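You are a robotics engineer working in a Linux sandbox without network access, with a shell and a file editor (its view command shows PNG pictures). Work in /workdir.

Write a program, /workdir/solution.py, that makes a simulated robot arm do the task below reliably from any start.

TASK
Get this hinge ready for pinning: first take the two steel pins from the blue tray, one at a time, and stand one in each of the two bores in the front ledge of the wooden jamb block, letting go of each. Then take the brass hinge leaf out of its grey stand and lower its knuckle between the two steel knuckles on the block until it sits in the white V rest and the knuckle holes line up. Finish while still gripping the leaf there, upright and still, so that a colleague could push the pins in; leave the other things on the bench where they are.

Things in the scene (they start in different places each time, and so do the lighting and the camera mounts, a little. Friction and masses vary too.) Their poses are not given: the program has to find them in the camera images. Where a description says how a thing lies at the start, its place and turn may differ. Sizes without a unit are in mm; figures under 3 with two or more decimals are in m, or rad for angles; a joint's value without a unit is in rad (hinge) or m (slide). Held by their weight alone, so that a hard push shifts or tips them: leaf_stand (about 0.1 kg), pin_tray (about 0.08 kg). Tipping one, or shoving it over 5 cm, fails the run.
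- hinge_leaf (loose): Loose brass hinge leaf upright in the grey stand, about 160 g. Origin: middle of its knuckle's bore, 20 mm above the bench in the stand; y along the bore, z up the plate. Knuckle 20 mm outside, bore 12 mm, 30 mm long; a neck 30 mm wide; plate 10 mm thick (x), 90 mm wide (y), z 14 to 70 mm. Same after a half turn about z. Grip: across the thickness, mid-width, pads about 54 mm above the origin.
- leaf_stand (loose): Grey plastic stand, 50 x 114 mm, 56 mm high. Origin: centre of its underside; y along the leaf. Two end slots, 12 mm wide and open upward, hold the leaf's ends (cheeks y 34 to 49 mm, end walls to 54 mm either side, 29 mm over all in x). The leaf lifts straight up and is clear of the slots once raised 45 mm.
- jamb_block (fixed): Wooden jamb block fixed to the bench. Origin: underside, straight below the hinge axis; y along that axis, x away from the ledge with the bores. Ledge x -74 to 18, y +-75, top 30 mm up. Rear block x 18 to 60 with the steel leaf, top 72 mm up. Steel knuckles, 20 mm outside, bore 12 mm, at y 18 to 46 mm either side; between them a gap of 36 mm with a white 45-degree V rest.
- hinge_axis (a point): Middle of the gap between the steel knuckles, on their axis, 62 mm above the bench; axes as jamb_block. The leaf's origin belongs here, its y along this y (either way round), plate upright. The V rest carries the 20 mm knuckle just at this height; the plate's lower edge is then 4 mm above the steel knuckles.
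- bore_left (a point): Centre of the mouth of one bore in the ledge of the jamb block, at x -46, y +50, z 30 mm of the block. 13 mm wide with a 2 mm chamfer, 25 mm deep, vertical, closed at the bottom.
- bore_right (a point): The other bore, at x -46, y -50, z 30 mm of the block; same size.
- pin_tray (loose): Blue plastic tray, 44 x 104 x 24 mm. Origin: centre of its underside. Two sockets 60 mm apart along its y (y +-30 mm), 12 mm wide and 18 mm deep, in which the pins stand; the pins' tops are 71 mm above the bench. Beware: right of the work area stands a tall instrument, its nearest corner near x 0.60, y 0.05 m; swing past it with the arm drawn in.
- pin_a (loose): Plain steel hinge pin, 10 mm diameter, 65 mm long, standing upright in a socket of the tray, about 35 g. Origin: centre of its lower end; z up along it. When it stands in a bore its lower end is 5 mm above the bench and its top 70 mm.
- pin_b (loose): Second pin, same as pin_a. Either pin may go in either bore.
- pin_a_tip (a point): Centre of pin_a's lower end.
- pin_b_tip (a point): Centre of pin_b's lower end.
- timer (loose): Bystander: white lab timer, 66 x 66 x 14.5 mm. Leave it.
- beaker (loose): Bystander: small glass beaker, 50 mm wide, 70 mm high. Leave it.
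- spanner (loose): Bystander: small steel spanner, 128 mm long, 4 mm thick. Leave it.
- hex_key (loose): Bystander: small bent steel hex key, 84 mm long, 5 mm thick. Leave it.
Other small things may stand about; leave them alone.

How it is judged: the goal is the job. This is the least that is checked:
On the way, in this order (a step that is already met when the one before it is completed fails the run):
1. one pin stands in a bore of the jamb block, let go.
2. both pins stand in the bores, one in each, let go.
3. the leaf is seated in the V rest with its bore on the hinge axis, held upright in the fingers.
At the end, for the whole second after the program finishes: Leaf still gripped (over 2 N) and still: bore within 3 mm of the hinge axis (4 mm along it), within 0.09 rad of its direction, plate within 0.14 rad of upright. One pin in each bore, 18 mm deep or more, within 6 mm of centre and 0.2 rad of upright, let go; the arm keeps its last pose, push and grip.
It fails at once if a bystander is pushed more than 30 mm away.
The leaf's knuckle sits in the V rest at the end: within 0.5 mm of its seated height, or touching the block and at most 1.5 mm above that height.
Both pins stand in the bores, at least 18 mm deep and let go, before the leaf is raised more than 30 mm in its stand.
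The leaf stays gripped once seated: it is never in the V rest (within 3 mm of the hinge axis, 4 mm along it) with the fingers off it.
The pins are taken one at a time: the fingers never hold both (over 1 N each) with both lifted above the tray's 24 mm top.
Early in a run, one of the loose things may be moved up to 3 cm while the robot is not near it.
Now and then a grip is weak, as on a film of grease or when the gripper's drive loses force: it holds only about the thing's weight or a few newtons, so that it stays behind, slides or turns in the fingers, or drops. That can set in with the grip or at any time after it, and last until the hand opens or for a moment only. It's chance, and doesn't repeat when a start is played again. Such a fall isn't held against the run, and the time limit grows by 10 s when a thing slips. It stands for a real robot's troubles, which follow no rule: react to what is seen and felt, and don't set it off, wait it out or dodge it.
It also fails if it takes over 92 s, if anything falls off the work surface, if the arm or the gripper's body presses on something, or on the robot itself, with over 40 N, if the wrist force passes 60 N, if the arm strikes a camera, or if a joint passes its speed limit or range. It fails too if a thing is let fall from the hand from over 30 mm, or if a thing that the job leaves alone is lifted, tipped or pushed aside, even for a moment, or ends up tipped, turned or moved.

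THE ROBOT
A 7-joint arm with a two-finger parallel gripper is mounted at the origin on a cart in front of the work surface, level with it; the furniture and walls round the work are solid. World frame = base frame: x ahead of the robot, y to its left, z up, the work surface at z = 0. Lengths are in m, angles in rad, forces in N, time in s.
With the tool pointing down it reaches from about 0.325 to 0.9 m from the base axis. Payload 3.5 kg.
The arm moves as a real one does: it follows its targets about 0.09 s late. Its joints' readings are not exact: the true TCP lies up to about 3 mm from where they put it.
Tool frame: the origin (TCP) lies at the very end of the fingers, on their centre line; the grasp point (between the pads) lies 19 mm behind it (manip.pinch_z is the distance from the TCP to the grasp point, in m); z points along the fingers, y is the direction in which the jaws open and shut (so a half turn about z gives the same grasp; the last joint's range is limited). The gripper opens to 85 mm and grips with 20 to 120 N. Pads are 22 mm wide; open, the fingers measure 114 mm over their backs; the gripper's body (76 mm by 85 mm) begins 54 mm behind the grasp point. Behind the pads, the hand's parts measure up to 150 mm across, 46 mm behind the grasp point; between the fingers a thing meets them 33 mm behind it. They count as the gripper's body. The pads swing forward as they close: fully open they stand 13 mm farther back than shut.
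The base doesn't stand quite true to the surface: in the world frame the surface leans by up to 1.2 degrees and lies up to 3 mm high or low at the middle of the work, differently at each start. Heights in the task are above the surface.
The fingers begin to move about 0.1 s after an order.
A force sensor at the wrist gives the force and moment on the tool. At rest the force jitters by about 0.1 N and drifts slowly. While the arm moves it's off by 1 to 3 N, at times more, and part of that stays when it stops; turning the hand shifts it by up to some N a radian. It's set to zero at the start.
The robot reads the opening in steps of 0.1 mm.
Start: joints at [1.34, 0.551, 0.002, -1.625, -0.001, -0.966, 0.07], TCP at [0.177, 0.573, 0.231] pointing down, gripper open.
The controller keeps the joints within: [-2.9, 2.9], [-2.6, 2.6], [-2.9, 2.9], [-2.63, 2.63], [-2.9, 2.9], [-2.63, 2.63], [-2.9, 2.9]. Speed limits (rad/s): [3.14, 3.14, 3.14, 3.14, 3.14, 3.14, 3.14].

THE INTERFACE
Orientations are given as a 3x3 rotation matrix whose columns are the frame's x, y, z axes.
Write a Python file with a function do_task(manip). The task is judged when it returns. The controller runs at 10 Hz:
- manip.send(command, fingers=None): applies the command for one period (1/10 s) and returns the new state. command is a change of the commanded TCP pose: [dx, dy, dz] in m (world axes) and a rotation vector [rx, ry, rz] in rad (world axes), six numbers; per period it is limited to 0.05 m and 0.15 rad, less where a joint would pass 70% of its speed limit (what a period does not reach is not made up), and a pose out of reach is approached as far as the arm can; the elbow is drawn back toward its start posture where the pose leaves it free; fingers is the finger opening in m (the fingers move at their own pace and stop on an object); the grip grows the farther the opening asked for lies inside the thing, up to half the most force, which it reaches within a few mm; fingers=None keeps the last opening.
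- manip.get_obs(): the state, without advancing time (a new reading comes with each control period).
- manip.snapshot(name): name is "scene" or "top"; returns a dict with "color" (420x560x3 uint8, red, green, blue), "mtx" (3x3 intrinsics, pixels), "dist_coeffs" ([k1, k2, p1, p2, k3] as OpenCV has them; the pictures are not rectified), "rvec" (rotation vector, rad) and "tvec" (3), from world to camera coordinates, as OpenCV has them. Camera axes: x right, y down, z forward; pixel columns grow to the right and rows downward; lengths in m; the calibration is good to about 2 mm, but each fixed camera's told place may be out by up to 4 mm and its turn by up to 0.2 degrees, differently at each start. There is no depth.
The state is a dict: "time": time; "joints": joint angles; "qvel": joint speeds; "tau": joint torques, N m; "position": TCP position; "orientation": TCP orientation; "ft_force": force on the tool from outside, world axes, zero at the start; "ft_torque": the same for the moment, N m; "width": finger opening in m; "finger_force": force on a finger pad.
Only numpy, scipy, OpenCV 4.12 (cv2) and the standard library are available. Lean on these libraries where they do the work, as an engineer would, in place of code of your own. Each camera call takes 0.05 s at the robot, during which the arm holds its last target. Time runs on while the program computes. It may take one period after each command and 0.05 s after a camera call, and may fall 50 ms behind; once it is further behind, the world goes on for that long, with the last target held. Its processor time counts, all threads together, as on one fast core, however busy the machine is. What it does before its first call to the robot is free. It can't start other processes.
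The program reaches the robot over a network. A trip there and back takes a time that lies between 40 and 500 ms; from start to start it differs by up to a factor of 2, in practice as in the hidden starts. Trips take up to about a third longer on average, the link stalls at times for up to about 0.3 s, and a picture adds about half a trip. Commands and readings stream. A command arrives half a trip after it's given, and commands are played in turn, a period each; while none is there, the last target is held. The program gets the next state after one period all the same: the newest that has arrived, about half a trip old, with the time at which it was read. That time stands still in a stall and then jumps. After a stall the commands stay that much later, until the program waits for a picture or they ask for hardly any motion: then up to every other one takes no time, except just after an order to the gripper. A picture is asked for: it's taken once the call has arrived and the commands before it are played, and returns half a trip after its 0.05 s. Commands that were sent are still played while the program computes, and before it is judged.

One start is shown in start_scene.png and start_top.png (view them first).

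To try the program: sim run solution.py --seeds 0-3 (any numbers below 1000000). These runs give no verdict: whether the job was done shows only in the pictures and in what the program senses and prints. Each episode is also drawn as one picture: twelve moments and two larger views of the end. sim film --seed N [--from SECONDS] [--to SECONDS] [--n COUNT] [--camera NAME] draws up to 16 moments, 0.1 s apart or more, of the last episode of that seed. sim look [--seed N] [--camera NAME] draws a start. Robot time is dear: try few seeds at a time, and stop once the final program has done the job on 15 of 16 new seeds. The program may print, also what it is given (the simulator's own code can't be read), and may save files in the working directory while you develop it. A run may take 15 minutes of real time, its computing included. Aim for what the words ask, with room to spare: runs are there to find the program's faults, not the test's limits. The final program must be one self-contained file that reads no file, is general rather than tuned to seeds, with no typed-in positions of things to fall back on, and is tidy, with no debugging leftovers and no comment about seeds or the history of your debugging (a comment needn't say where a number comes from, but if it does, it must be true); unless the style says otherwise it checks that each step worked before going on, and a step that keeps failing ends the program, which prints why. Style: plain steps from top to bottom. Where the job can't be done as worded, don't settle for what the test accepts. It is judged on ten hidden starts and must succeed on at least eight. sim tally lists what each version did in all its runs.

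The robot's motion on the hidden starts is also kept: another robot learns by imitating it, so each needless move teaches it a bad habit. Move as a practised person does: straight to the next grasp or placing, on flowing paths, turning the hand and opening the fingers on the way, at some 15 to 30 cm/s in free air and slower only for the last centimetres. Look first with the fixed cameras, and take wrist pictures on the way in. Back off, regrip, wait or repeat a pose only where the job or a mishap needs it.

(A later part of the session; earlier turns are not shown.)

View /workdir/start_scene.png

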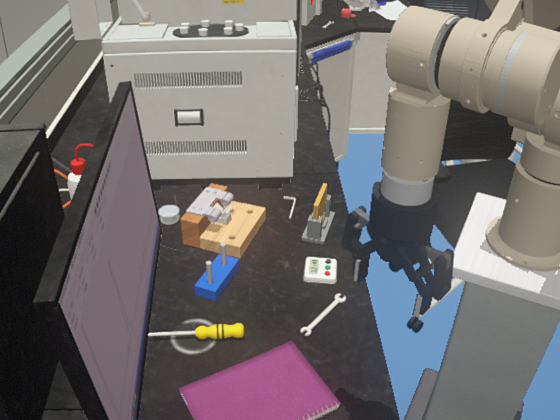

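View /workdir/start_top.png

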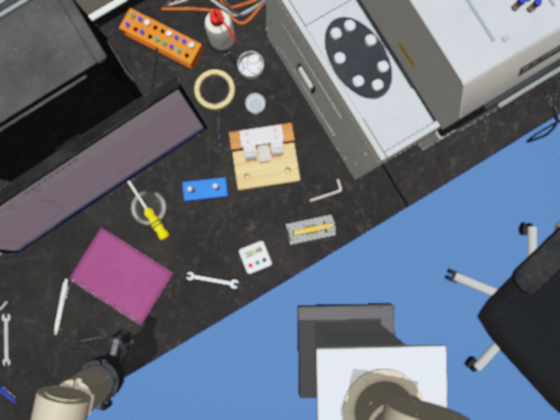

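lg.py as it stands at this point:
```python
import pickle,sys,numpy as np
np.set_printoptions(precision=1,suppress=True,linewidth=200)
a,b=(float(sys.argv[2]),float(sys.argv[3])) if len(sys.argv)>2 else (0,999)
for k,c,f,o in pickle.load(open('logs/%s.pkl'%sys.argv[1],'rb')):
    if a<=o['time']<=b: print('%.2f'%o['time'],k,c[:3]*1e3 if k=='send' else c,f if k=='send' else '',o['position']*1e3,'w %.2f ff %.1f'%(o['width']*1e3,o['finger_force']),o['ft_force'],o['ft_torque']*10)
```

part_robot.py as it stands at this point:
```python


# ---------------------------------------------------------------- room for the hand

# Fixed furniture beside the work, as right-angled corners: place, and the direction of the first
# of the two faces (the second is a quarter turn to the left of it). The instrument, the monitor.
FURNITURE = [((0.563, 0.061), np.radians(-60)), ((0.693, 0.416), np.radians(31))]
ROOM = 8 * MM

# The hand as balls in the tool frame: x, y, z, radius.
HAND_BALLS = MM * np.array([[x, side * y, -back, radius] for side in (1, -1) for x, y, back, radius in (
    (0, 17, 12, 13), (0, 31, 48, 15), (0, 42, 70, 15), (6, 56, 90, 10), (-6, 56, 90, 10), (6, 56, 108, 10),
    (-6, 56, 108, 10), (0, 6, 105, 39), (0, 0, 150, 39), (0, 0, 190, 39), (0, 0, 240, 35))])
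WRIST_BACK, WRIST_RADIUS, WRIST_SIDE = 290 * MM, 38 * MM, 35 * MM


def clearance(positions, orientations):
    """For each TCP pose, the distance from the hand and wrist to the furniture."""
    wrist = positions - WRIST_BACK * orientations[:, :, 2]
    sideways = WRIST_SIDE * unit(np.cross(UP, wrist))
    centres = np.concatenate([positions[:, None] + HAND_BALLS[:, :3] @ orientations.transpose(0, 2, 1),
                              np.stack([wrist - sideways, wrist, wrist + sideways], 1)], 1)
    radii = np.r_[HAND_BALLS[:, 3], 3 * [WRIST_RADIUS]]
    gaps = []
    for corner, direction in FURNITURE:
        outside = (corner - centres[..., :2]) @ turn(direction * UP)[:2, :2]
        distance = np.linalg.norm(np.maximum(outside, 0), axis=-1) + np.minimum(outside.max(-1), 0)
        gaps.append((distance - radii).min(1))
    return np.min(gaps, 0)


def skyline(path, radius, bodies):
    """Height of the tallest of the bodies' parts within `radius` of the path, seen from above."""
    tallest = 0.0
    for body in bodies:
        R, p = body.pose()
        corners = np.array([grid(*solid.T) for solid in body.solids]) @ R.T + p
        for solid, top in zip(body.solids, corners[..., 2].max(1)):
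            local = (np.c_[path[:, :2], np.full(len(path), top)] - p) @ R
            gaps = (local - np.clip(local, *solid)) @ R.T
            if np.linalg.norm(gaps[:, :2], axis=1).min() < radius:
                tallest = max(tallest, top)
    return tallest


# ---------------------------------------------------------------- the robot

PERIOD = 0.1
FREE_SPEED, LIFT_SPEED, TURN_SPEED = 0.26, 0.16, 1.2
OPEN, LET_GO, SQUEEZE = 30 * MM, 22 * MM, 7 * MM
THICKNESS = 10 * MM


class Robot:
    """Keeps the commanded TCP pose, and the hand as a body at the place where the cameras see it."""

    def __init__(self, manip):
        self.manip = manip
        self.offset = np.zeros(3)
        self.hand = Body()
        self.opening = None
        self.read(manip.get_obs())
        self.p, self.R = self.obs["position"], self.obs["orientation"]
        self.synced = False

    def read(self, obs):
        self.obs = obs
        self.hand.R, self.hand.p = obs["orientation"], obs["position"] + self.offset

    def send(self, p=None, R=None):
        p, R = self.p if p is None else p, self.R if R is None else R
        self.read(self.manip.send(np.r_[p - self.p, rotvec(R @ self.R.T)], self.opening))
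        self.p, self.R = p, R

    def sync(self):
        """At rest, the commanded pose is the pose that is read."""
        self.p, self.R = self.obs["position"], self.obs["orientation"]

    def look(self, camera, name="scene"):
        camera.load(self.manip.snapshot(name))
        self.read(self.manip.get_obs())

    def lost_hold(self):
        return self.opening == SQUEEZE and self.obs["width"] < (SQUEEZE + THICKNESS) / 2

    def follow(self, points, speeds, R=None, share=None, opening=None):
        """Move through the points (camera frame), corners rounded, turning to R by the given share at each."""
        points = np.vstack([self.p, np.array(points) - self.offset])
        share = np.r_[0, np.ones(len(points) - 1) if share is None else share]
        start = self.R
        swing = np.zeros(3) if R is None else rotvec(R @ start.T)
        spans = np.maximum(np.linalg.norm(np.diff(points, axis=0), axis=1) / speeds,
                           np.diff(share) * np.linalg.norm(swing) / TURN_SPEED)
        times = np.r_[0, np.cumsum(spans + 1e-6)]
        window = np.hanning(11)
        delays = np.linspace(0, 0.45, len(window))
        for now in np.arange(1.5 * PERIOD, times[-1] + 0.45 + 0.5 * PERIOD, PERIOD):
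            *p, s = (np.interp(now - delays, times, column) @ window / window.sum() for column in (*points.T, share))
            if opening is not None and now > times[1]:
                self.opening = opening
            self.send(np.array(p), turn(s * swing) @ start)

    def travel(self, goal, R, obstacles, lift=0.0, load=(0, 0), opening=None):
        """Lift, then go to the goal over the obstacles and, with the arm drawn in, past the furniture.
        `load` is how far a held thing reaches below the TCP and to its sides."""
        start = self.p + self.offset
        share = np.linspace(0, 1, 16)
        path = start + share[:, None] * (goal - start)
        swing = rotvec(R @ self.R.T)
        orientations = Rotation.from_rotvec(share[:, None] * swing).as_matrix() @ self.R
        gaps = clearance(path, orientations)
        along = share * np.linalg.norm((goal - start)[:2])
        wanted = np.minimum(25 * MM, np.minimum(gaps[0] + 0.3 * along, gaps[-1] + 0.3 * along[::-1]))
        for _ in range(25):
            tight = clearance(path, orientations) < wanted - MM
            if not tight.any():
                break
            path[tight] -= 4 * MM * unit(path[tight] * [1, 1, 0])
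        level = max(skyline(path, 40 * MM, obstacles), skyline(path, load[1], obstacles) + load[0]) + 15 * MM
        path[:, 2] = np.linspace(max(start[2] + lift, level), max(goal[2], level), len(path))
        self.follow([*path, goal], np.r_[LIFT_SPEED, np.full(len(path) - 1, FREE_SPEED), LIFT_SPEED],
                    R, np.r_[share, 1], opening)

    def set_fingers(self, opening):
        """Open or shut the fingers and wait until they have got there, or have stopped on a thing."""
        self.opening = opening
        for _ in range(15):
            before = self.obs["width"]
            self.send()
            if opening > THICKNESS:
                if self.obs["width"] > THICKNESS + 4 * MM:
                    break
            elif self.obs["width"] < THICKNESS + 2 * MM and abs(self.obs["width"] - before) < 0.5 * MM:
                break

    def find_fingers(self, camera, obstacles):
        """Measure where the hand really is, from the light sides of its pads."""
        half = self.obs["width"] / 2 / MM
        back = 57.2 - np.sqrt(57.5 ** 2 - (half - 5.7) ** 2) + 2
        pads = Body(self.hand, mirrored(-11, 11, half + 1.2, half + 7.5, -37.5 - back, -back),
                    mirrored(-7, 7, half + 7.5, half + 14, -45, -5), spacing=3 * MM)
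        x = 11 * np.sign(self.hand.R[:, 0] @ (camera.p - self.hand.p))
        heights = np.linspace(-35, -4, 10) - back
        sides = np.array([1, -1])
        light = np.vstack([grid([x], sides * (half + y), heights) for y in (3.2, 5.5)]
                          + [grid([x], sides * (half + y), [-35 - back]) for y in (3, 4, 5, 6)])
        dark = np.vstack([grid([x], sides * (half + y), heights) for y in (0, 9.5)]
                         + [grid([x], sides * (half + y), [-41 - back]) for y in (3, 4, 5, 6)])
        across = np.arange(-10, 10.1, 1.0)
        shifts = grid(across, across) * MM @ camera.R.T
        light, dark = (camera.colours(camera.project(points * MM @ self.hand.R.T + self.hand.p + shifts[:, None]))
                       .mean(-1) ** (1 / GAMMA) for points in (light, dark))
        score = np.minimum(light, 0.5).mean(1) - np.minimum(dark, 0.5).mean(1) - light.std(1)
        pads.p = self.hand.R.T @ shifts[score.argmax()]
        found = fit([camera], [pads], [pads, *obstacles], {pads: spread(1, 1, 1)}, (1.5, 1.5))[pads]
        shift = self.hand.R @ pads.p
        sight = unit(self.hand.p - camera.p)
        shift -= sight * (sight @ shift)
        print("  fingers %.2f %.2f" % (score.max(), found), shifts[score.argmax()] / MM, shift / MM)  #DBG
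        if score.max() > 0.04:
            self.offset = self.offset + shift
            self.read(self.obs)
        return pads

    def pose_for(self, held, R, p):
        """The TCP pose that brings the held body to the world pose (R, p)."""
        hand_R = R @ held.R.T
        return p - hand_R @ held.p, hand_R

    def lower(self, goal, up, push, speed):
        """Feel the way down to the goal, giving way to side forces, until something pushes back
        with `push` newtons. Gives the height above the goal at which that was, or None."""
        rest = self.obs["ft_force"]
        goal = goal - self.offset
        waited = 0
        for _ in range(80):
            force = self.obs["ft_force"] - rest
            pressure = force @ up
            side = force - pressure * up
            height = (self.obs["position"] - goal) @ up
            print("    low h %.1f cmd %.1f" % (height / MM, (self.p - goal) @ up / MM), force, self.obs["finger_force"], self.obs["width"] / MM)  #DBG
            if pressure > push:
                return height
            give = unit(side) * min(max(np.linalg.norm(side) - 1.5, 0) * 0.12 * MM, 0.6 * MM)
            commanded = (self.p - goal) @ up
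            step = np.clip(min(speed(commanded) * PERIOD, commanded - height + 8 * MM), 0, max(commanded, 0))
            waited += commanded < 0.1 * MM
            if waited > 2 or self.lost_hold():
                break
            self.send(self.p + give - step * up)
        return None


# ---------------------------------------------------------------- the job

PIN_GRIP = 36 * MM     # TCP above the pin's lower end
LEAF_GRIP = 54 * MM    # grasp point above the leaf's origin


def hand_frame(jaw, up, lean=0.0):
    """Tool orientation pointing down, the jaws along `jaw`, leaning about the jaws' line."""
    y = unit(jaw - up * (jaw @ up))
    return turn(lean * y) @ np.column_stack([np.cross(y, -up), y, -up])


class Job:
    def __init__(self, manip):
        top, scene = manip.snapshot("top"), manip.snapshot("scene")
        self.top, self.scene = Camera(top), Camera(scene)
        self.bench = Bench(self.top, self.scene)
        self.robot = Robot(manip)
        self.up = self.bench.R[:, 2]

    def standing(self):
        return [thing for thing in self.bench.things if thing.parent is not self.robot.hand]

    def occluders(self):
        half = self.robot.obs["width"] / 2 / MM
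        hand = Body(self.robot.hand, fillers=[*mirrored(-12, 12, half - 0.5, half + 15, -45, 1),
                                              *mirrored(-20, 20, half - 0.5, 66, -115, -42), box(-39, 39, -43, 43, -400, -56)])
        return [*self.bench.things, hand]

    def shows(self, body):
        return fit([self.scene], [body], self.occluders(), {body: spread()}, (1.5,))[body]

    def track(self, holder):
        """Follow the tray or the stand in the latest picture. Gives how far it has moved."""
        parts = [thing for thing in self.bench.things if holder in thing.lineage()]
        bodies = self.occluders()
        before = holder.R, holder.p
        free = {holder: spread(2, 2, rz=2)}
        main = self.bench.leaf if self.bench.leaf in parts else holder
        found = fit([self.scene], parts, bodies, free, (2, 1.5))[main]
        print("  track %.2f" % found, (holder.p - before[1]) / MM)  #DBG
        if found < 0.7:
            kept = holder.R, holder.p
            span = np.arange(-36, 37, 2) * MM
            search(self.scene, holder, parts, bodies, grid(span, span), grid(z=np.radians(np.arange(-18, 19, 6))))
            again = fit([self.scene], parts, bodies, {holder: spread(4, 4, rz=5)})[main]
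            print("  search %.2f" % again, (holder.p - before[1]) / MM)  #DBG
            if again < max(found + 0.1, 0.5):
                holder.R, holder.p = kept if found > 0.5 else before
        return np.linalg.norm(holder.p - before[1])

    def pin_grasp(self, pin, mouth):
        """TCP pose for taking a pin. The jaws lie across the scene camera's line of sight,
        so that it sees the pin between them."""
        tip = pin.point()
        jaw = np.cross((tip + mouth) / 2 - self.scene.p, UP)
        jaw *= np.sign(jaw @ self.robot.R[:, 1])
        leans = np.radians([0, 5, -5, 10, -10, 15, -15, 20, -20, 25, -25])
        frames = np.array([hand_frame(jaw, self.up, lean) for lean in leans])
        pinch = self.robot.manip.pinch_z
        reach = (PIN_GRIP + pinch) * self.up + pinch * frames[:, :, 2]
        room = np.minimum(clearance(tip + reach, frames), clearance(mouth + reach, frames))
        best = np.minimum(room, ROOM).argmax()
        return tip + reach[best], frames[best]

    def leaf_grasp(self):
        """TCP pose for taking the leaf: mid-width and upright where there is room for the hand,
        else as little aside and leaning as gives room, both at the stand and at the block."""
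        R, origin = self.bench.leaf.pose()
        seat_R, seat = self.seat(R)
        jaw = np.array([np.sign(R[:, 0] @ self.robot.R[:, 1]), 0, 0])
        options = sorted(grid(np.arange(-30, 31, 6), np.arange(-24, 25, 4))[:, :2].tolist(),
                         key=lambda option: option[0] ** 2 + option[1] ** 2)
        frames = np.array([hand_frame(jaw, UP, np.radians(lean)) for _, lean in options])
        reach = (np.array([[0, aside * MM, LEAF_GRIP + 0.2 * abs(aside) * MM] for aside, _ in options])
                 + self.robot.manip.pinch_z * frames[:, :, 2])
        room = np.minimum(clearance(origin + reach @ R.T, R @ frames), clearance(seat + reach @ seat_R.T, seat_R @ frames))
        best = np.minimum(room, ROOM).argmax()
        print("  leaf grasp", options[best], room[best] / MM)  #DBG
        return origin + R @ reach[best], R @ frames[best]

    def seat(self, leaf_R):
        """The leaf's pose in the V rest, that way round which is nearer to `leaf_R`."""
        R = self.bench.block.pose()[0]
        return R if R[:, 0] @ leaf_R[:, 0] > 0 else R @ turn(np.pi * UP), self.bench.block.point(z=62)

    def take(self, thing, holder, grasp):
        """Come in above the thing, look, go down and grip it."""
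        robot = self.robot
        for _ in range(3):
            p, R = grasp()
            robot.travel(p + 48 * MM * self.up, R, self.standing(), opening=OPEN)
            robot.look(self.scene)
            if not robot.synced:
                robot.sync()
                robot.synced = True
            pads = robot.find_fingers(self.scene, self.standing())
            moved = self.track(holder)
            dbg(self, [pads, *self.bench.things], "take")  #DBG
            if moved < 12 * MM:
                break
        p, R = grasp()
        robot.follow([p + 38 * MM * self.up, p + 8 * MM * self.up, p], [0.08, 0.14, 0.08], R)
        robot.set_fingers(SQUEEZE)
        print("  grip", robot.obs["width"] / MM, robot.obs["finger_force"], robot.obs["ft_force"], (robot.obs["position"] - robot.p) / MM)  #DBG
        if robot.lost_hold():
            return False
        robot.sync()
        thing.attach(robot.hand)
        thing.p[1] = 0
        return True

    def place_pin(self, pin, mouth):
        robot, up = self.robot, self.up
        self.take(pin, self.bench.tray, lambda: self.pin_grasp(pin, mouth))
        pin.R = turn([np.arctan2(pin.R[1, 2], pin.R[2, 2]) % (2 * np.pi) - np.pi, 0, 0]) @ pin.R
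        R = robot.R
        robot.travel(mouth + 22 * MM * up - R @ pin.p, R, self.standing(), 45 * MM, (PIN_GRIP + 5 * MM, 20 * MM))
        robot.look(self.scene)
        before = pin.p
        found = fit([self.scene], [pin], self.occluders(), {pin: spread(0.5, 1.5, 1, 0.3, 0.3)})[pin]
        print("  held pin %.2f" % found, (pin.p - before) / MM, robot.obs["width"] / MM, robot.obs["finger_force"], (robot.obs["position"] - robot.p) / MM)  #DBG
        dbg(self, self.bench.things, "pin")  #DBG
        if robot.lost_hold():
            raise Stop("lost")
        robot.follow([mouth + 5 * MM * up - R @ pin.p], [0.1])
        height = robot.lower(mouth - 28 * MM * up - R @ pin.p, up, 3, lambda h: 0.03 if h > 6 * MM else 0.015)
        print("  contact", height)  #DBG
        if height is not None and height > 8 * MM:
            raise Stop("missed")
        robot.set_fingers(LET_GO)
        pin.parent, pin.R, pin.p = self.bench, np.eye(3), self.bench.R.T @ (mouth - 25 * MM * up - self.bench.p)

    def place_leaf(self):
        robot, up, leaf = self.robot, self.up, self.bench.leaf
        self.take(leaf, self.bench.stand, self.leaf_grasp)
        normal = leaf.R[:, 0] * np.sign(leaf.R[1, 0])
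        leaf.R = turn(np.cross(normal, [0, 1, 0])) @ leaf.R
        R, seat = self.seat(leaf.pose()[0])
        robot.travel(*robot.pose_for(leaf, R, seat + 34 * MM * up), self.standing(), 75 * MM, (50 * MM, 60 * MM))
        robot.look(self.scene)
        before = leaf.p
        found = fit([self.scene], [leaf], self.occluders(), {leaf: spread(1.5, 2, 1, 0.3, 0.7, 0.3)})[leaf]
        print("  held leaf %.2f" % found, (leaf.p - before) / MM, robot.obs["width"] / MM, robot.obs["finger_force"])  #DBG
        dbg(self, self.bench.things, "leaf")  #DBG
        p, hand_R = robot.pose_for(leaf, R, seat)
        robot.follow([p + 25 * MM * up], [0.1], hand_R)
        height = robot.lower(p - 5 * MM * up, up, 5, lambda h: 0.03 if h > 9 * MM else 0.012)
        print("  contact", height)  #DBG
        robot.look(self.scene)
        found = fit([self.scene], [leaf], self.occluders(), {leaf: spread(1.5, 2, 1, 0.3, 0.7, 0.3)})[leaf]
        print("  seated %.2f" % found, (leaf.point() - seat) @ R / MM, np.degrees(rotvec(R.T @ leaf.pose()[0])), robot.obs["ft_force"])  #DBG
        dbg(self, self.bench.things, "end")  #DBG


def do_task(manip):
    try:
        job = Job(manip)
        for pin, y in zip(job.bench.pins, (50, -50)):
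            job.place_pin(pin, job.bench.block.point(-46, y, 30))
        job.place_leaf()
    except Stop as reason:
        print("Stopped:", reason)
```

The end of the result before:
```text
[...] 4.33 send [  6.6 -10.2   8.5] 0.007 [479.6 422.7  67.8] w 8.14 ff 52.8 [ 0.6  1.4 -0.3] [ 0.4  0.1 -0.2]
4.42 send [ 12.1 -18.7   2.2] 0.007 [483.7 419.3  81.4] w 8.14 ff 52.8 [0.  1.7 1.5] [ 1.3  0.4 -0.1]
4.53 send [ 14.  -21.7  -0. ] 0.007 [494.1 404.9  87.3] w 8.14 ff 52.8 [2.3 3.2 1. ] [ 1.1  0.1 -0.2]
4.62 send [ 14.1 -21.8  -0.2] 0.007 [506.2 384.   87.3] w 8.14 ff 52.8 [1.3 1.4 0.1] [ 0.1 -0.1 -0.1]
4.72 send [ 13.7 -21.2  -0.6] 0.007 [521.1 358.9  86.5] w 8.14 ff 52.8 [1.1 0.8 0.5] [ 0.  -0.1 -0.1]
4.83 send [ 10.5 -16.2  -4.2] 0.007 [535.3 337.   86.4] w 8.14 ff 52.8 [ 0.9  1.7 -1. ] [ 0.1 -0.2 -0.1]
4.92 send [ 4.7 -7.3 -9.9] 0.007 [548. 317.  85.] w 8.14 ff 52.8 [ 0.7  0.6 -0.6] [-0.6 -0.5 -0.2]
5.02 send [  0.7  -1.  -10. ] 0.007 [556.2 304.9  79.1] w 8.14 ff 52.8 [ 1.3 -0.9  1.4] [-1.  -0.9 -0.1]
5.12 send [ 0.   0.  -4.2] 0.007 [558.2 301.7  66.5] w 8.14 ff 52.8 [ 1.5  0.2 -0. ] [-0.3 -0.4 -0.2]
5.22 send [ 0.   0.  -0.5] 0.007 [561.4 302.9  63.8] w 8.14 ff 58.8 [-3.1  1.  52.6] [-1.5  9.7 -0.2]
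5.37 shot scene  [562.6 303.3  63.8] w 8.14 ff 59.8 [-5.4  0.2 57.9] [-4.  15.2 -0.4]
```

```bash
cd /workdir; python3 - <<'E'
s=open('part_robot.py').read()
s=s.replace("22 * MM, 7 * MM","22 * MM, 5 * MM")
s=s.replace("< (SQUEEZE + THICKNESS) / 2","< SQUEEZE + 1.5 * MM")
s=s.replace('''            self.send()
            if opening > THICKNESS:''','''            self.send()
            if opening == SQUEEZE and self.obs["width"] > THICKNESS + MM:
                self.sync()
            if opening > THICKNESS:''')
s=s.replace('''            elif self.obs["width"] < THICKNESS + 2 * MM and abs(self.obs["width"] - before) < 0.5 * MM:''','''            elif self.obs["finger_force"] > 20 or (self.obs["width"] < THICKNESS + 2 * MM and abs(self.obs["width"] - before) < 0.5 * MM):''')
s=s.replace('''            return False
        robot.sync()
''','''            return False
''')
s=s.replace("np.linspace(0, 0.45,","np.linspace(0, 0.55,").replace("times[-1] + 0.45 + 0.5 * PERIOD","times[-1] + 0.55 - 0.1 * PERIOD")
s=s.replace('''        self.take(pin, self.bench.tray, lambda: self.pin_grasp(pin, mouth))''','''        if not self.take(pin, self.bench.tray, lambda: self.pin_grasp(pin, mouth)):
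            raise Stop("no grip")''')
s=s.replace('''        self.take(leaf, self.bench.stand, self.leaf_grasp)''','''        if not self.take(leaf, self.bench.stand, self.leaf_grasp):
            raise Stop("no grip")''')
s=s.replace('''        p, hand_R = robot.pose_for''','''        if robot.lost_hold() or found < 0.5:
            raise Stop("lost")
        p, hand_R = robot.pose_for''')
s=s.replace("mouth - 28 * MM * up - R @ pin.p, up, 3, lambda h: 0.03 if h > 6 * MM else 0.015","mouth - 23.5 * MM * up - R @ pin.p, up, 4, lambda h: 0.04 if 4 * MM < h < 16 * MM else 0.02")
s=s.replace('''            if pressure > push:
''','''            if pressure > push:
                self.send(self.p + max(height - (self.p - goal) @ up - 0.7 * MM, 0) * up)
''')
s=s.replace("lambda h: 0.03 if h > 9 * MM else 0.012","lambda h: 0.02 if h > 20 * MM else 0.035 if h > 11 * MM else 0.012")
s=s.replace("waited > 2","waited > 1")
open('part_robot.py','w').write(s)
E
cat part_vision.py part_robot.py part_dbg.py > dev.py; sim run dev.py --seeds 0-1
```

```text
seed 0: ran (21.99 s, 0.41 s of it while the program computed)
  peaks (forces smoothed over 0.04 s; joint_speed as a share of its limit): {'wrist_N': 24.15, 'joint_speed': 0.29}
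  printed:
      fingers 0.07 0.52 [-1.4 -1.9  1.6] [-0.7 -1.8  1.5]
      track 0.83 [-0.   0.2  0. ]
    take t=2.6
      grip 7.931 59.04077589511871 [-2.4 -0.7  2.3] [0.4 0.3 0.4]
      held pin 0.93 [-0.1 -0.9 -0.3] 7.931 58.95980894565582 [-0.3  0.6 -0.2]
    pin t=5.2
        low h 28.8 cmd 28.5 [0. 0. 0.] 58.959158062934875 7.931
        low h 27.6 cmd 26.5 [-0.2 -0.2  0.3] 58.959470987319946 7.931
        low h 27.1 cmd 24.5 [0.6 0.3 0.9] 58.960254192352295 7.931
        low h 25.3 cmd 22.5 [0.2 0.2 0.2] 58.95932972431183 7.931
        low h 22.8 cmd 20.5 [-0.1 -0.1  0.5] 58.95988941192627 7.931
        low h 20.7 cmd 18.5 [-0.5 -0.4  0.4] 58.959596157073975 7.931
        low h 18.9 cmd 16.5 [-0.  -0.3  0.4] 58.9600270986557 7.931
        low h 16.9 cmd 14.5 [-0.4  0.   0.1] 58.95978927612305 7.931
        low h 14.7 cmd 10.5 [-0.4 -0.3  0.5] 58.9599734544754 7.931
        low h 12.1 cmd 6.7 [0.8 0.2 0.9] 58.960238099098206 7.931
        low h 7.8 cmd 4.1 [-0.3 -0.3  0.1] 58.95971417427063 7.931
        low h 4.2 cmd 0.1 [-0.7 -0.2  1.2] 58.959951996803284 7.931
        low h 1.6 cmd -0.0 [0.4 0.  0.8] 58.959951996803284 7.931
        low h -1.0 cmd -0.0 [-0.5  0.2  0. ] 58.95918846130371 7.931
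      contact None
      fingers 0.08 0.63 [-0.2  0.5 -0.8] [-1.  -0.3 -0.3]
      track 0.90 [ 0.1 -0.   0. ]
    take t=8.6
      grip 8.137 58.46697986125946 [-1.7 -0.6  2. ] [0.  0.2 0.2]
      held pin 0.89 [-0.1 -0.3 -0.4] 8.137 58.424094915390015 [-0.1 -0.2  0.4]
    pin t=11.3
        low h 29.1 cmd 28.5 [0. 0. 0.] 58.42384994029999 8.137
        low h 28.0 cmd 26.5 [-0.9  0.1  0.4] 58.424304127693176 8.137
        low h 27.7 cmd 24.5 [-0.4  0.3  0.7] 58.424851298332214 8.137
        low h 25.8 cmd 22.5 [-0.7  0.6  0.6] 58.424593806266785 8.137
        low h 23.3 cmd 20.5 [-0.6  0.7  0.7] 58.424556255340576 8.137
        low h 21.2 cmd 18.5 [-1.3  0.4  1.1] 58.424078822135925 8.137
        low h 19.4 cmd 16.5 [-0.6  0.6  0.9] 58.4243381023407 8.137
        low h 17.2 cmd 14.5 [-0.6  0.5  1. ] 58.42421293258667 8.137
        low h 15.4 cmd 10.5 [-0.8  0.2  1.2] 58.42454731464386 8.137
        low h 12.3 cmd 7.4 [-1.   0.3  1.2] 58.4248423576355 8.137
        low h 8.2 cmd 4.3 [-1.  -0.2  0.8] 58.4242969751358 8.137
        low h 5.1 cmd 0.3 [-0.7  0.   0.9] 58.42454731464386 8.137
        low h 1.8 cmd -0.0 [-0.   0.1  0.7] 58.42464029788971 8.137
        low h -0.7 cmd -0.0 [-1.1  0.2  0.1] 58.423579931259155 8.137
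      contact None
      leaf grasp [0.0, 0.0] 57.80972717795669
      fingers 0.17 0.73 [-0.4  1.  -1.7] [-0.7  0.8 -1.8]
      track 0.54 [-0.6 -0.8  0. ]
      search 0.55 [-0.6 -0.9  0. ]
    take t=15.0
      leaf grasp [0.0, 0.0] 57.77533420486832
      grip 9.475999999999999 35.515682101249695 [-3.4  0.3  9.4] [-0.1 -0.   0.1]
      held leaf 0.64 [ 0.1  1.9 -0.3] 9.27 59.672128558158875
    leaf t=18.2
        low h 34.8 cmd 30.1 [0. 0. 0.] 59.681777358055115 9.27
        low h 31.6 cmd 28.1 [-0.4  0.2  0.1] 59.68179523944855 9.27
        low h 29.9 cmd 26.1 [-0.2  0.1  0.1] 59.68401074409485 9.27
        low h 28.3 cmd 24.1 [-0.6 -0.6 -0. ] 59.68521058559418 9.27
        low h 26.0 cmd 22.1 [-0.4  0.   0.1] 59.68523025512695 9.27
        low h 24.0 cmd 20.1 [-1.   0.4  0.1] 59.68525171279907 9.27
        low h 22.0 cmd 18.1 [-0.9 -0.  -0.3] 59.68522131443024 9.27
        low h 19.9 cmd 14.6 [-0.8 -0.3 -0.6] 59.685274958610535 9.27
        low h 17.8 cmd 11.9 [-0.5  0.2  0.2] 59.68644440174103 9.27
        low h 14.6 cmd 9.8 [ 0.   0.6 -0.3] 59.6851247549057 9.27
        low h 11.4 cmd 8.6 [-0.5 -0.  -0.5] 59.68506932258606 9.27
        low h 9.5 cmd 7.4 [-0.6  0.5 -0.1] 59.68519449234009 9.27
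        low h 8.4 cmd 6.2 [-1.   0.1 -0. ] 59.6855092048645 9.27
        low h 7.5 cmd 5.0 [-0.4  0.3  0.1] 59.686036705970764 9.27
        low h 6.2 cmd 3.8 [-0.4 -0.   0.1] 59.68544125556946 9.27
        low h 5.1 cmd 2.6 [-2.3  0.3  3.5] 60.16204118728638 9.27
        low h 5.0 cmd 1.4 [-5.2  0.5 14. ] 61.72145962715149 9.27
      contact 0.004982941729015039
      seated 0.65 [-0.3 -0.3  0.1] [-0.5  0.   0. ] [-5.7  0.2 11.6]
    end t=20.6
    log logs/1479
seed 1: ran (22.19 s, 0.33 s of it while the program computed)
  peaks (forces smoothed over 0.04 s; joint_speed as a share of its limit): {'wrist_N': 15.82, 'joint_speed': 0.29}
  printed:
      fingers 0.20 0.67 [ 0.3 -0.5  0.8] [-0.1 -1.   1.1]
      track 0.81 [ 0.  -0.1  0. ]
    take t=2.5
      grip 7.931 58.582524061203 [0.3 1.2 2.8] [0.2 0.1 0. ]
      held pin 0.86 [-0.1 -0.3 -0.3] 9.785 4.73205640912056 [-0.5  0.1 -0.6]
    pin t=5.3
        low h 29.0 cmd 28.5 [0. 0. 0.] 4.7310832142829895 9.785
        low h 27.3 cmd 26.5 [-0.3 -0.2  0.6] 4.7310590744018555 9.785
        low h 27.0 cmd 24.5 [0.6 0.2 1.2] 4.731704145669937 9.785
        low h 25.2 cmd 22.5 [0.3 0.3 0.8] 4.731725603342056 9.785
        low h 23.0 cmd 20.5 [0.4 0.  0.8] 4.731621667742729 9.785
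        low h 20.8 cmd 18.5 [0.1 0.1 1. ] 4.731861278414726 9.785
        low h 18.8 cmd 16.5 [ 0.6 -0.4  0.5] 4.732092842459679 9.785
        low h 17.0 cmd 14.5 [ 0.4 -0.1  1.1] 4.731979519128799 9.785
        low h 15.0 cmd 10.5 [ 0.1 -0.4  0.9] 4.732066243886948 9.785
        low h 12.7 cmd 7.0 [0.1 0.1 1. ] 4.7321659326553345 9.785
        low h 8.2 cmd 4.7 [ 0.5 -0.6  0.5] 4.731815680861473 9.785
        low h 4.8 cmd 0.7 [ 0.6 -0.1  0.7] 4.731801375746727 9.785
        low h 2.3 cmd -0.0 [ 0.6 -0.   1.2] 4.731913805007935 9.785
        low h -0.9 cmd -0.0 [-0.3  0.   0.3] 4.730982407927513 9.785
      contact None
      fingers 0.21 0.64 [ 0.6  1.  -0.8] [ 0.7  0.9 -0.6]
      track 0.79 [0.2 0.1 0. ]
    take t=8.8
      grip 8.033999999999999 58.57008934020996 [0.3 1.1 3.1] [ 0.  -0.1  0.1]
      held pin 0.89 [ 0.  -0.8  0.3] 8.033999999999999 58.440574407577515 [-0.5  0.3 -0.1]
    pin t=11.8
        low h 29.5 cmd 28.5 [0. 0. 0.] 58.44078719615936 8.033999999999999
        low h 28.0 cmd 26.5 [0.  0.5 0.7] 58.44101428985596 8.033999999999999
        low h 27.9 cmd 24.5 [0.6 0.5 1.5] 58.441118001937866 8.033999999999999
        low h 25.9 cmd 22.5 [0.3 0.8 1.5] 58.4410697221756 8.033999999999999
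        low h 23.7 cmd 20.5 [-0.3  0.1  1.1] 58.441030383110046 8.033999999999999
        low h 21.4 cmd 18.5 [0.6 0.6 0.5] 58.29559028148651 8.033999999999999
        low h 19.4 cmd 16.5 [0.7 0.4 0.9] 18.286312222480774 9.27
        low h 17.6 cmd 14.5 [0.4 0.4 0.8] 16.54711425304413 9.27
        low h 15.4 cmd 10.5 [0.2 0.8 0.9] 16.448553800582886 9.27
        low h 13.2 cmd 7.4 [1.  1.2 0.9] 16.4421746134758 9.27
        low h 8.7 cmd 5.2 [0.4 1.  0.6] 16.4396470785141 9.27
        low h 5.7 cmd 1.2 [-0.1  0.3  0.7] 16.43918752670288 9.27
        low h 3.3 cmd -0.0 [0.3 0.3 1.1] 16.44000470638275 9.27
        low h -0.0 cmd -0.0 [0.2 0.2 0.2] 16.440409719944 9.27
      contact None
      leaf grasp [0.0, 0.0] 73.73409898452319
      fingers 0.18 0.61 [-0.9 -0.5  0. ] [-0.8 -0.4  0.1]
      track 0.76 [-0.1 -0.2  0. ]
    take t=15.4
      leaf grasp [0.0, 0.0] 73.73409898452319
      grip 9.27 60.042588114738464 [ 1.6  1.1 -1.6] [0.4 0.1 0.3]
      held leaf 0.63 [-0.9 -1.5 -0.4] 9.27 60.16002416610718
    leaf t=18.5
        low h 32.7 cmd 30.1 [0. 0. 0.] 60.15444874763489 9.27
        low h 30.1 cmd 28.1 [-0.3 -0.4 -0.6] 60.150614976882935 9.27
        low h 29.5 cmd 26.1 [ 0.5 -0.1  0.6] 60.151355266571045 9.27
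        low h 27.5 cmd 24.1 [ 0.3 -0.3  0.1] 60.15068292617798 9.27
        low h 25.3 cmd 22.1 [ 0.6 -0.   0.3] 60.15045404434204 9.27
        low h 23.2 cmd 20.1 [ 0.2 -0.4 -0. ] 60.15080809593201 9.27
        low h 21.2 cmd 18.1 [-0.1 -0.1  0.3] 60.15067219734192 9.27
        low h 19.2 cmd 14.6 [-0.2  0.1  0.1] 60.151076316833496 9.27
        low h 16.8 cmd 11.2 [ 0.8 -0.3  0.5] 60.1517379283905 9.27
        low h 13.0 cmd 8.8 [ 0.1 -0.1 -0.3] 60.151158571243286 9.27
        low h 9.6 cmd 7.6 [-0.1  0.2 -0.4] 60.149946212768555 9.27
        low h 7.9 cmd 6.4 [-0.2  0.4 -0.1] 60.15015006065369 9.27
        low h 7.1 cmd 5.2 [0.3 0.5 0.5] 60.15104413032532 9.27
        low h 6.1 cmd 4.0 [0.2 0.1 0.1] 60.15114784240723 9.27
        low h 4.8 cmd 2.8 [0.7 0.8 1.1] 60.27307391166687 9.27
        low h 4.2 cmd 1.6 [-2.5  0.   8.7] 61.32832467556 9.27
      contact 0.0041599685282882005
      seated 0.71 [ 0.5 -0.1 -1. ] [-0.   0.   0.1] [-4.3 -0.1 10.2]
    end t=20.8
    log logs/1480
seed 0 drawn, picture: /workdir/pics/film_23_0.png
seed 1 drawn, picture: /workdir/pics/film_23_1.png
2 run
```

View /workdir/logs/1479.png

View /workdir/pics/film_23_1.png

```bash
cd /workdir; python3 lg.py 1480 3.4 8; python3 lg.py 1479 15.5 17
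```

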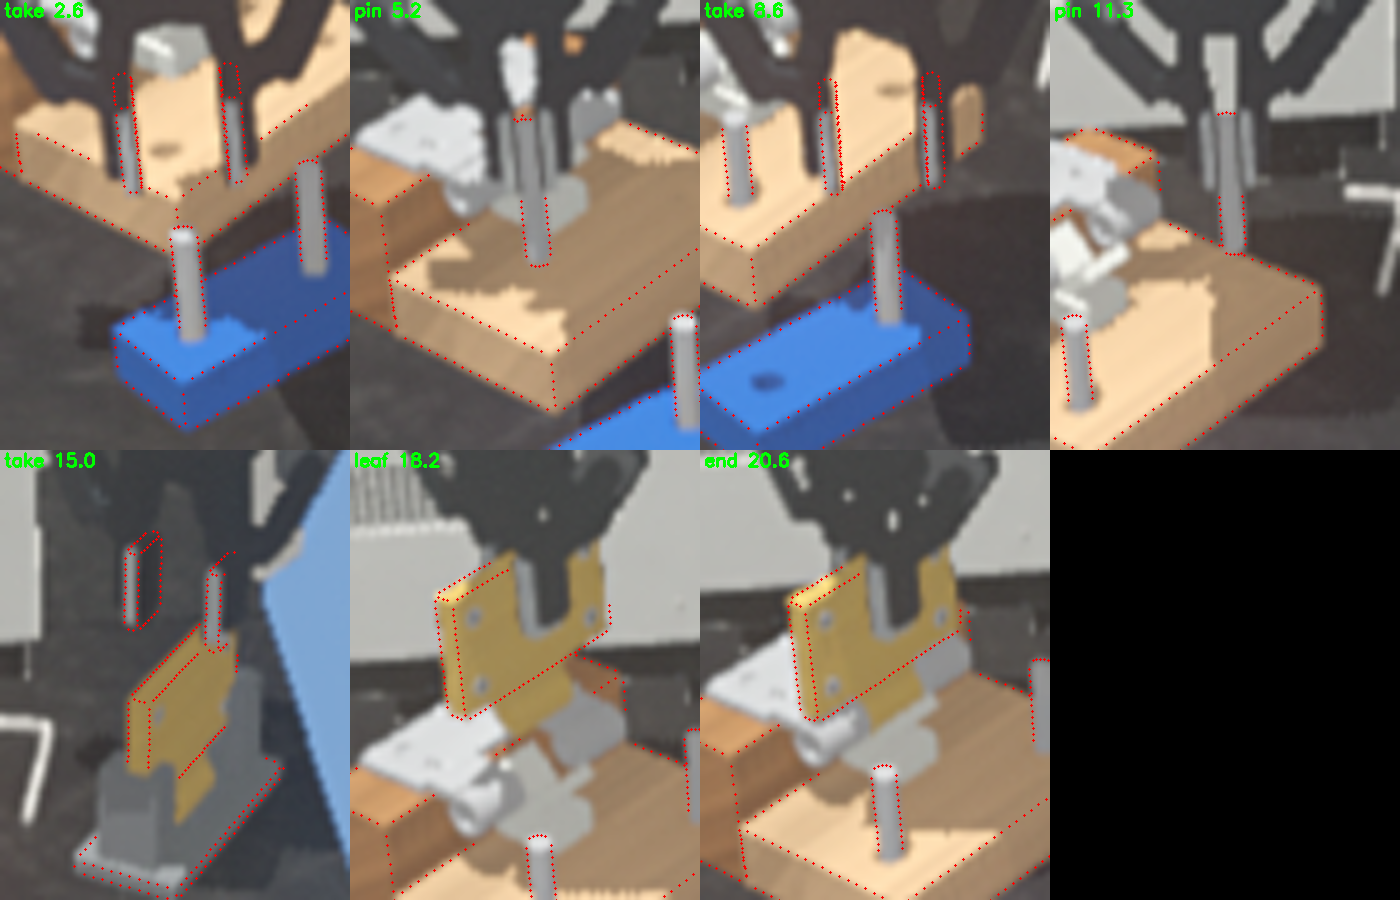

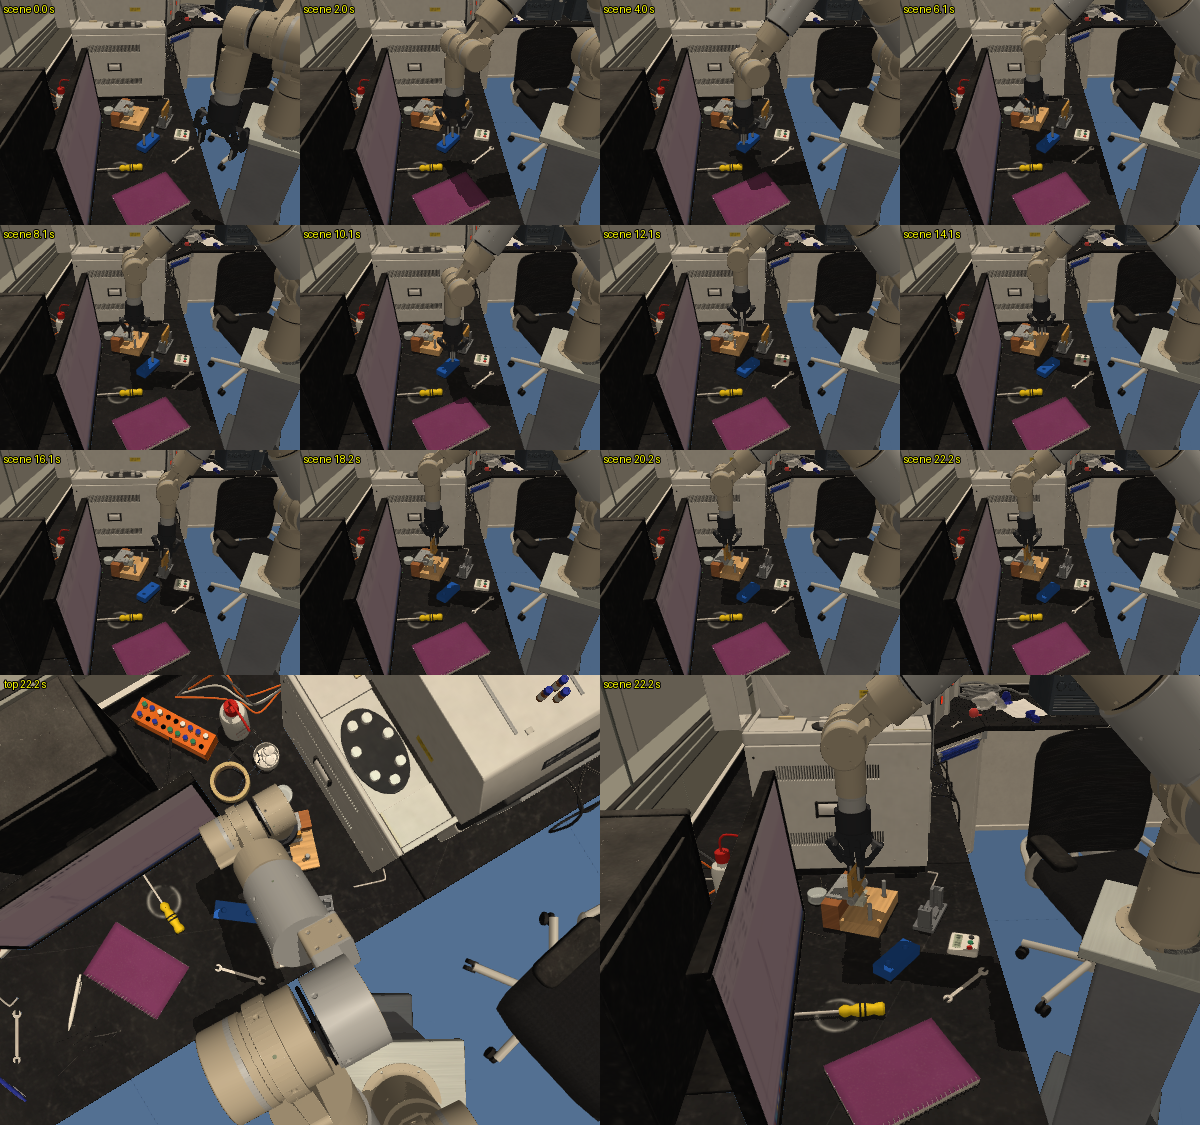

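```text
3.43 send [-0.  -0.  -0.4] 0.03 [478.8 421.6  40.9] w 29.97 ff 0.0 [ 0.5  1.1 -0.2] [ 0.1 -0.  -0.2]
3.53 send [0. 0. 0.] 0.005 [479.1 421.7  40.3] w 29.97 ff 0.0 [ 0.1  1.3 -0.3] [ 0.1 -0.1 -0.2]
3.63 send [0. 0. 0.] 0.005 [479.8 422.3  41.1] w 26.47 ff 0.0 [ 1.1  1.4 -0.3] [ 0.2 -0.2 -0.2]
3.73 send [0. 0. 0.] 0.005 [479.9 422.4  41.3] w 11.74 ff 0.1 [ 0.4  1.1 -0.1] [-0.2  0.1 -0.2]
3.83 send [0. 0. 0.] 0.005 [480.1 422.5  41.4] w 7.93 ff 58.6 [0.3 1.2 2.8] [-0.3  0.9 -0.1]
3.93 send [-0.  -0.   0.7] 0.005 [480.1 422.5  41.2] w 7.93 ff 59.1 [-0.   1.3  4.3] [-0.3  0.7 -0.2]
4.03 send [0.  0.  4.1] 0.005 [480.  422.5  41.1] w 9.68 ff 7.4 [0.9 1.5 0.3] [ 0.3 -0.7 -0.2]
4.13 send [ 0.  -0.   9.3] 0.005 [478.8 421.8  41.8] w 9.79 ff 4.8 [ 0.7  1.3 -1.2] [-0.  -0.1 -0.2]
4.23 send [ 1.2 -1.2 12.9] 0.005 [478.5 421.4  47.7] w 9.79 ff 4.7 [ 0.9  0.7 -1.6] [ 0.1 -0.1 -0.1]
4.33 send [ 5.6 -5.7 10.9] 0.005 [479.5 421.6  60.1] w 9.79 ff 4.7 [0.3 0.8 0. ] [ 0.1  0.  -0.2]
4.43 send [ 12.  -12.2   5.4] 0.005 [482.8 420.7  74.3] w 9.79 ff 4.7 [0.1 2.  0.7] [ 1.   0.5 -0.2]
4.53 send [ 16.6 -16.9   1.4] 0.005 [492.3 411.9  83.8] w 9.79 ff 4.7 [0.8 2.5 0.9] [ 0.9  0.2 -0.2]
4.62 send [ 18.1 -18.5   0. ] 0.005 [505.6 397.   86.4] w 9.79 ff 4.7 [2.1 1.6 0.2] [ 0.5  0.1 -0.1]
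4.73 send [ 18.1 -18.4  -0.1] 0.005 [524.6 376.4  86.9] w 9.79 ff 4.7 [1.3 1.4 1.1] [ 0.2 -0.2 -0.2]
4.83 send [ 16.  -16.3  -0.1] 0.005 [542.8 357.2  86.5] w 9.79 ff 4.7 [ 0.7  1.3 -0.2] [ 0.1 -0.1 -0.1]
4.93 send [ 10.8 -11.   -0. ] 0.005 [560.2 338.9  86.2] w 9.79 ff 4.7 [ 0.4  0.7 -0.3] [-0.1 -0.3 -0.1]
5.03 send [ 4.7 -4.8 -0. ] 0.005 [574.3 323.9  85.9] w 9.79 ff 4.7 [ 0.7 -0.3  0.2] [-0.7 -0.7 -0.2]
5.12 send [ 0.9 -0.9 -0. ] 0.005 [581.6 316.7  85.5] w 9.79 ff 4.7 [ 1.7 -0.   0. ] [-0.6 -0.8 -0.2]
5.29 shot scene  [583.5 316.6  85.4] w 9.79 ff 4.7 [ 0.2  1.5 -0.3] [ 0.5 -0.1 -0.2]
5.39 send [-0.   0.  -0.5] 0.005 [583.4 316.8  85.4] w 9.79 ff 4.7 [ 0.5  1.2 -0.4] [ 0.1 -0.  -0.2]
5.48 send [-0.   0.  -2.5] 0.005 [583.1 317.3  85.3] w 9.79 ff 4.7 [ 0.5  1.6 -0.3] [ 0.2 -0.1 -0.2]
5.59 send [-0.   0.1 -5. ] 0.005 [583.2 317.3  84. ] w 9.79 ff 4.7 [ 0.7  1.6 -0.2] [ 0.2 -0.  -0.1]
5.69 send [-0.   0.1 -5.5] 0.005 [583.9 317.   80.2] w 9.79 ff 4.7 [ 0.5  1.  -0.4] [ 0.2 -0.2 -0.2]
5.79 send [-0.   0.  -3.1] 0.005 [584.  317.   74.3] w 9.79 ff 4.7 [ 0.7  1.4 -0.7] [ 0.2 -0.3 -0.2]
5.89 send [-0.   0.  -0.7] 0.005 [583.2 316.6  69.2] w 9.79 ff 4.7 [ 0.1  1.3 -1.2] [ 0.   0.  -0.1]
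5.99 send [-0. -0. -2.] 0.005 [583.2 316.4  67.5] w 9.79 ff 4.7 [-0.2  1.2 -0.7] [ 0.2 -0.  -0.2]
6.09 send [-0. -0. -2.] 0.005 [583.8 316.6  67.2] w 9.79 ff 4.7 [ 0.8  1.5 -0. ] [ 0.2 -0.3 -0.1]
6.19 send [-0. -0. -2.] 0.005 [583.7 316.6  65.4] w 9.79 ff 4.7 [ 0.5  1.6 -0.5] [ 0.1 -0.1 -0.2]
6.29 send [-0. -0. -2.] 0.005 [583.6 316.5  63.2] w 9.79 ff 4.7 [ 0.6  1.3 -0.5] [ 0.  -0.1 -0.1]
6.39 send [-0. -0. -2.] 0.005 [583.5 316.5  61.1] w 9.79 ff 4.7 [ 0.3  1.4 -0.2] [ 0.1 -0.2 -0.1]
6.49 send [-0. -0. -2.] 0.005 [583.5 316.5  59. ] w 9.79 ff 4.7 [ 0.7  1.  -0.7] [ 0.1 -0.1 -0.2]
6.58 send [-0. -0. -2.] 0.005 [583.5 316.5  57.2] w 9.79 ff 4.7 [ 0.5  1.3 -0.1] [ 0.1 -0.1 -0.2]
6.68 send [-0.1 -0.  -4. ] 0.005 [583.4 316.5  55.2] w 9.79 ff 4.7 [ 0.2  0.9 -0.3] [ 0.2 -0.1 -0.2]
6.78 send [-0.  -0.  -3.5] 0.005 [583.8 316.7  52.8] w 9.79 ff 4.7 [ 0.3  1.4 -0.3] [ 0.2 -0.2 -0.1]
6.89 send [-0.  -0.  -2.4] 0.005 [583.6 316.7  48.4] w 9.79 ff 4.7 [ 0.6  0.7 -0.7] [ 0.1 -0.1 -0.2]
6.99 send [-0.1 -0.  -4. ] 0.005 [583.4 316.6  45. ] w 9.79 ff 4.7 [ 0.7  1.2 -0.5] [ 0.2 -0.1 -0.2]
7.09 send [-0.  -0.  -0.7] 0.005 [583.7 316.7  42.5] w 9.79 ff 4.7 [ 0.7  1.3 -0.1] [ 0.2 -0.3 -0.2]
7.19 send [0. 0. 0.] 0.005 [582.9 316.4  39.3] w 9.79 ff 4.7 [-0.1  1.3 -0.9] [ 0.1  0.1 -0.1]
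7.29 send [0. 0. 0.] 0.022 [583.  316.4  39.2] w 9.79 ff 4.7 [ 0.7  0.8 -0.3] [ 0.2 -0.2 -0.1]
7.39 send [0. 0. 0.] 0.022 [582.9 316.2  39.2] w 13.29 ff 0.0 [0.4 0.8 0. ] [ 0.1 -0.1 -0.2]
7.49 send [0. 0. 0.] 0.022 [582.9 316.3  39.4] w 21.94 ff 0.0 [0.5 1.  0.1] [ 0.2 -0.1 -0.1]
7.59 send [-0.  -0.   0.7] 0.022 [583.2 316.4  39.6] w 22.04 ff 0.0 [0.3 1.1 0. ] [ 0.2 -0.1 -0.2]
7.69 send [0.  0.  4.1] 0.022 [583.4 316.6  39.8] w 22.04 ff 0.0 [ 0.5  1.  -0.1] [ 0.1 -0.1 -0.1]
7.79 send [-0.1  0.   9.3] 0.03 [582.6 316.2  40.9] w 22.04 ff 0.0 [ 0.   0.6 -0.1] [ 0.1  0.  -0.2]
7.88 send [-1.7  0.7 12.9] 0.03 [582.3 316.   46.4] w 24.41 ff 0.0 [ 0.5  1.3 -1.1] [ 0.1  0.  -0.1]
7.99 send [-7.5  3.1 11.1] 0.03 [582.4 316.4  59.3] w 29.97 ff 0.0 [0.3 1.4 0.8] [-0.1 -0.3 -0.2]
15.57 send [ -0.   -0.1 -11.7] 0.03 [464.4 121.6  85.3] w 29.97 ff 0.0 [-0.1 -0.3  0.4] [-0.   0.2 -0. ]
15.66 send [-0.   0.1 -9.3] 0.03 [463.8 121.3  74.3] w 29.97 ff 0.0 [ 0.7 -0.5 -0.6] [ 0.   0.2 -0. ]
15.77 send [-0.   0.1 -4.9] 0.03 [463.  121.1  62.5] w 29.97 ff 0.0 [-0.4  0.1 -0.4] [-0.   0.3  0. ]
15.86 send [-0.   0.  -1.4] 0.03 [462.8 121.1  56.6] w 29.97 ff 0.0 [-0.8  0.3 -0.8] [-0.1  0.6  0. ]
15.97 send [-0.   0.  -0.1] 0.03 [463.3 121.4  54.7] w 29.97 ff 0.0 [-0.7  0.6 -0.4] [ 0.   0.4 -0.1]
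16.07 send [0. 0. 0.] 0.005 [463.6 121.7  54.7] w 29.97 ff 0.0 [-0.6  0.1 -0.2] [ 0.   0.4 -0. ]
16.17 send [0. 0. 0.] 0.005 [463.7 121.7  54.9] w 22.87 ff 0.0 [-0.7  0.2  0.1] [-0.   0.3  0. ]
16.26 send [0. 0. 0.] 0.005 [463.6 121.7  54.9] w 9.48 ff 35.5 [-3.4  0.3  9.4] [ 1.2 -1.8 -0.1]
16.37 send [-0.  -0.   0.7] 0.005 [463.9 121.8  55. ] w 9.27 ff 60.0 [-0.7  0.2  0.4] [-0.   0.1  0. ]
16.40 send [0.  0.  4.1] 0.005 [463.8 121.7  55. ] w 9.27 ff 60.0 [-0.9  0.2 -0. ] [ 0.2  0.  -0. ]
16.57 send [0.  0.  9.4] 0.005 [463.  121.6  57.8] w 9.27 ff 59.7 [-0.6  0.4 -2.1] [-0.1  0.1  0. ]
16.66 send [ 0.  0. 14.] 0.005 [462.  121.4  64.4] w 9.27 ff 59.7 [-1.2  0.3 -2.3] [-0.   0.7 -0. ]
16.77 send [ 0.   0.  15.9] 0.005 [463.  121.3  78.9] w 9.27 ff 59.7 [-1.3  0.  -2. ] [-0.1  0.3  0. ]
16.87 send [ 0.5  0.4 15.6] 0.005 [463.6 121.6  95.1] w 9.27 ff 59.7 [-0.1 -0.2 -1.6] [-0.1  0.3  0. ]
16.97 send [ 3.7  3.1 13. ] 0.005 [464.1 121.9 111.3] w 9.27 ff 59.7 [-1.4 -0.6 -1.6] [-0.2  0.6 -0.1]
```

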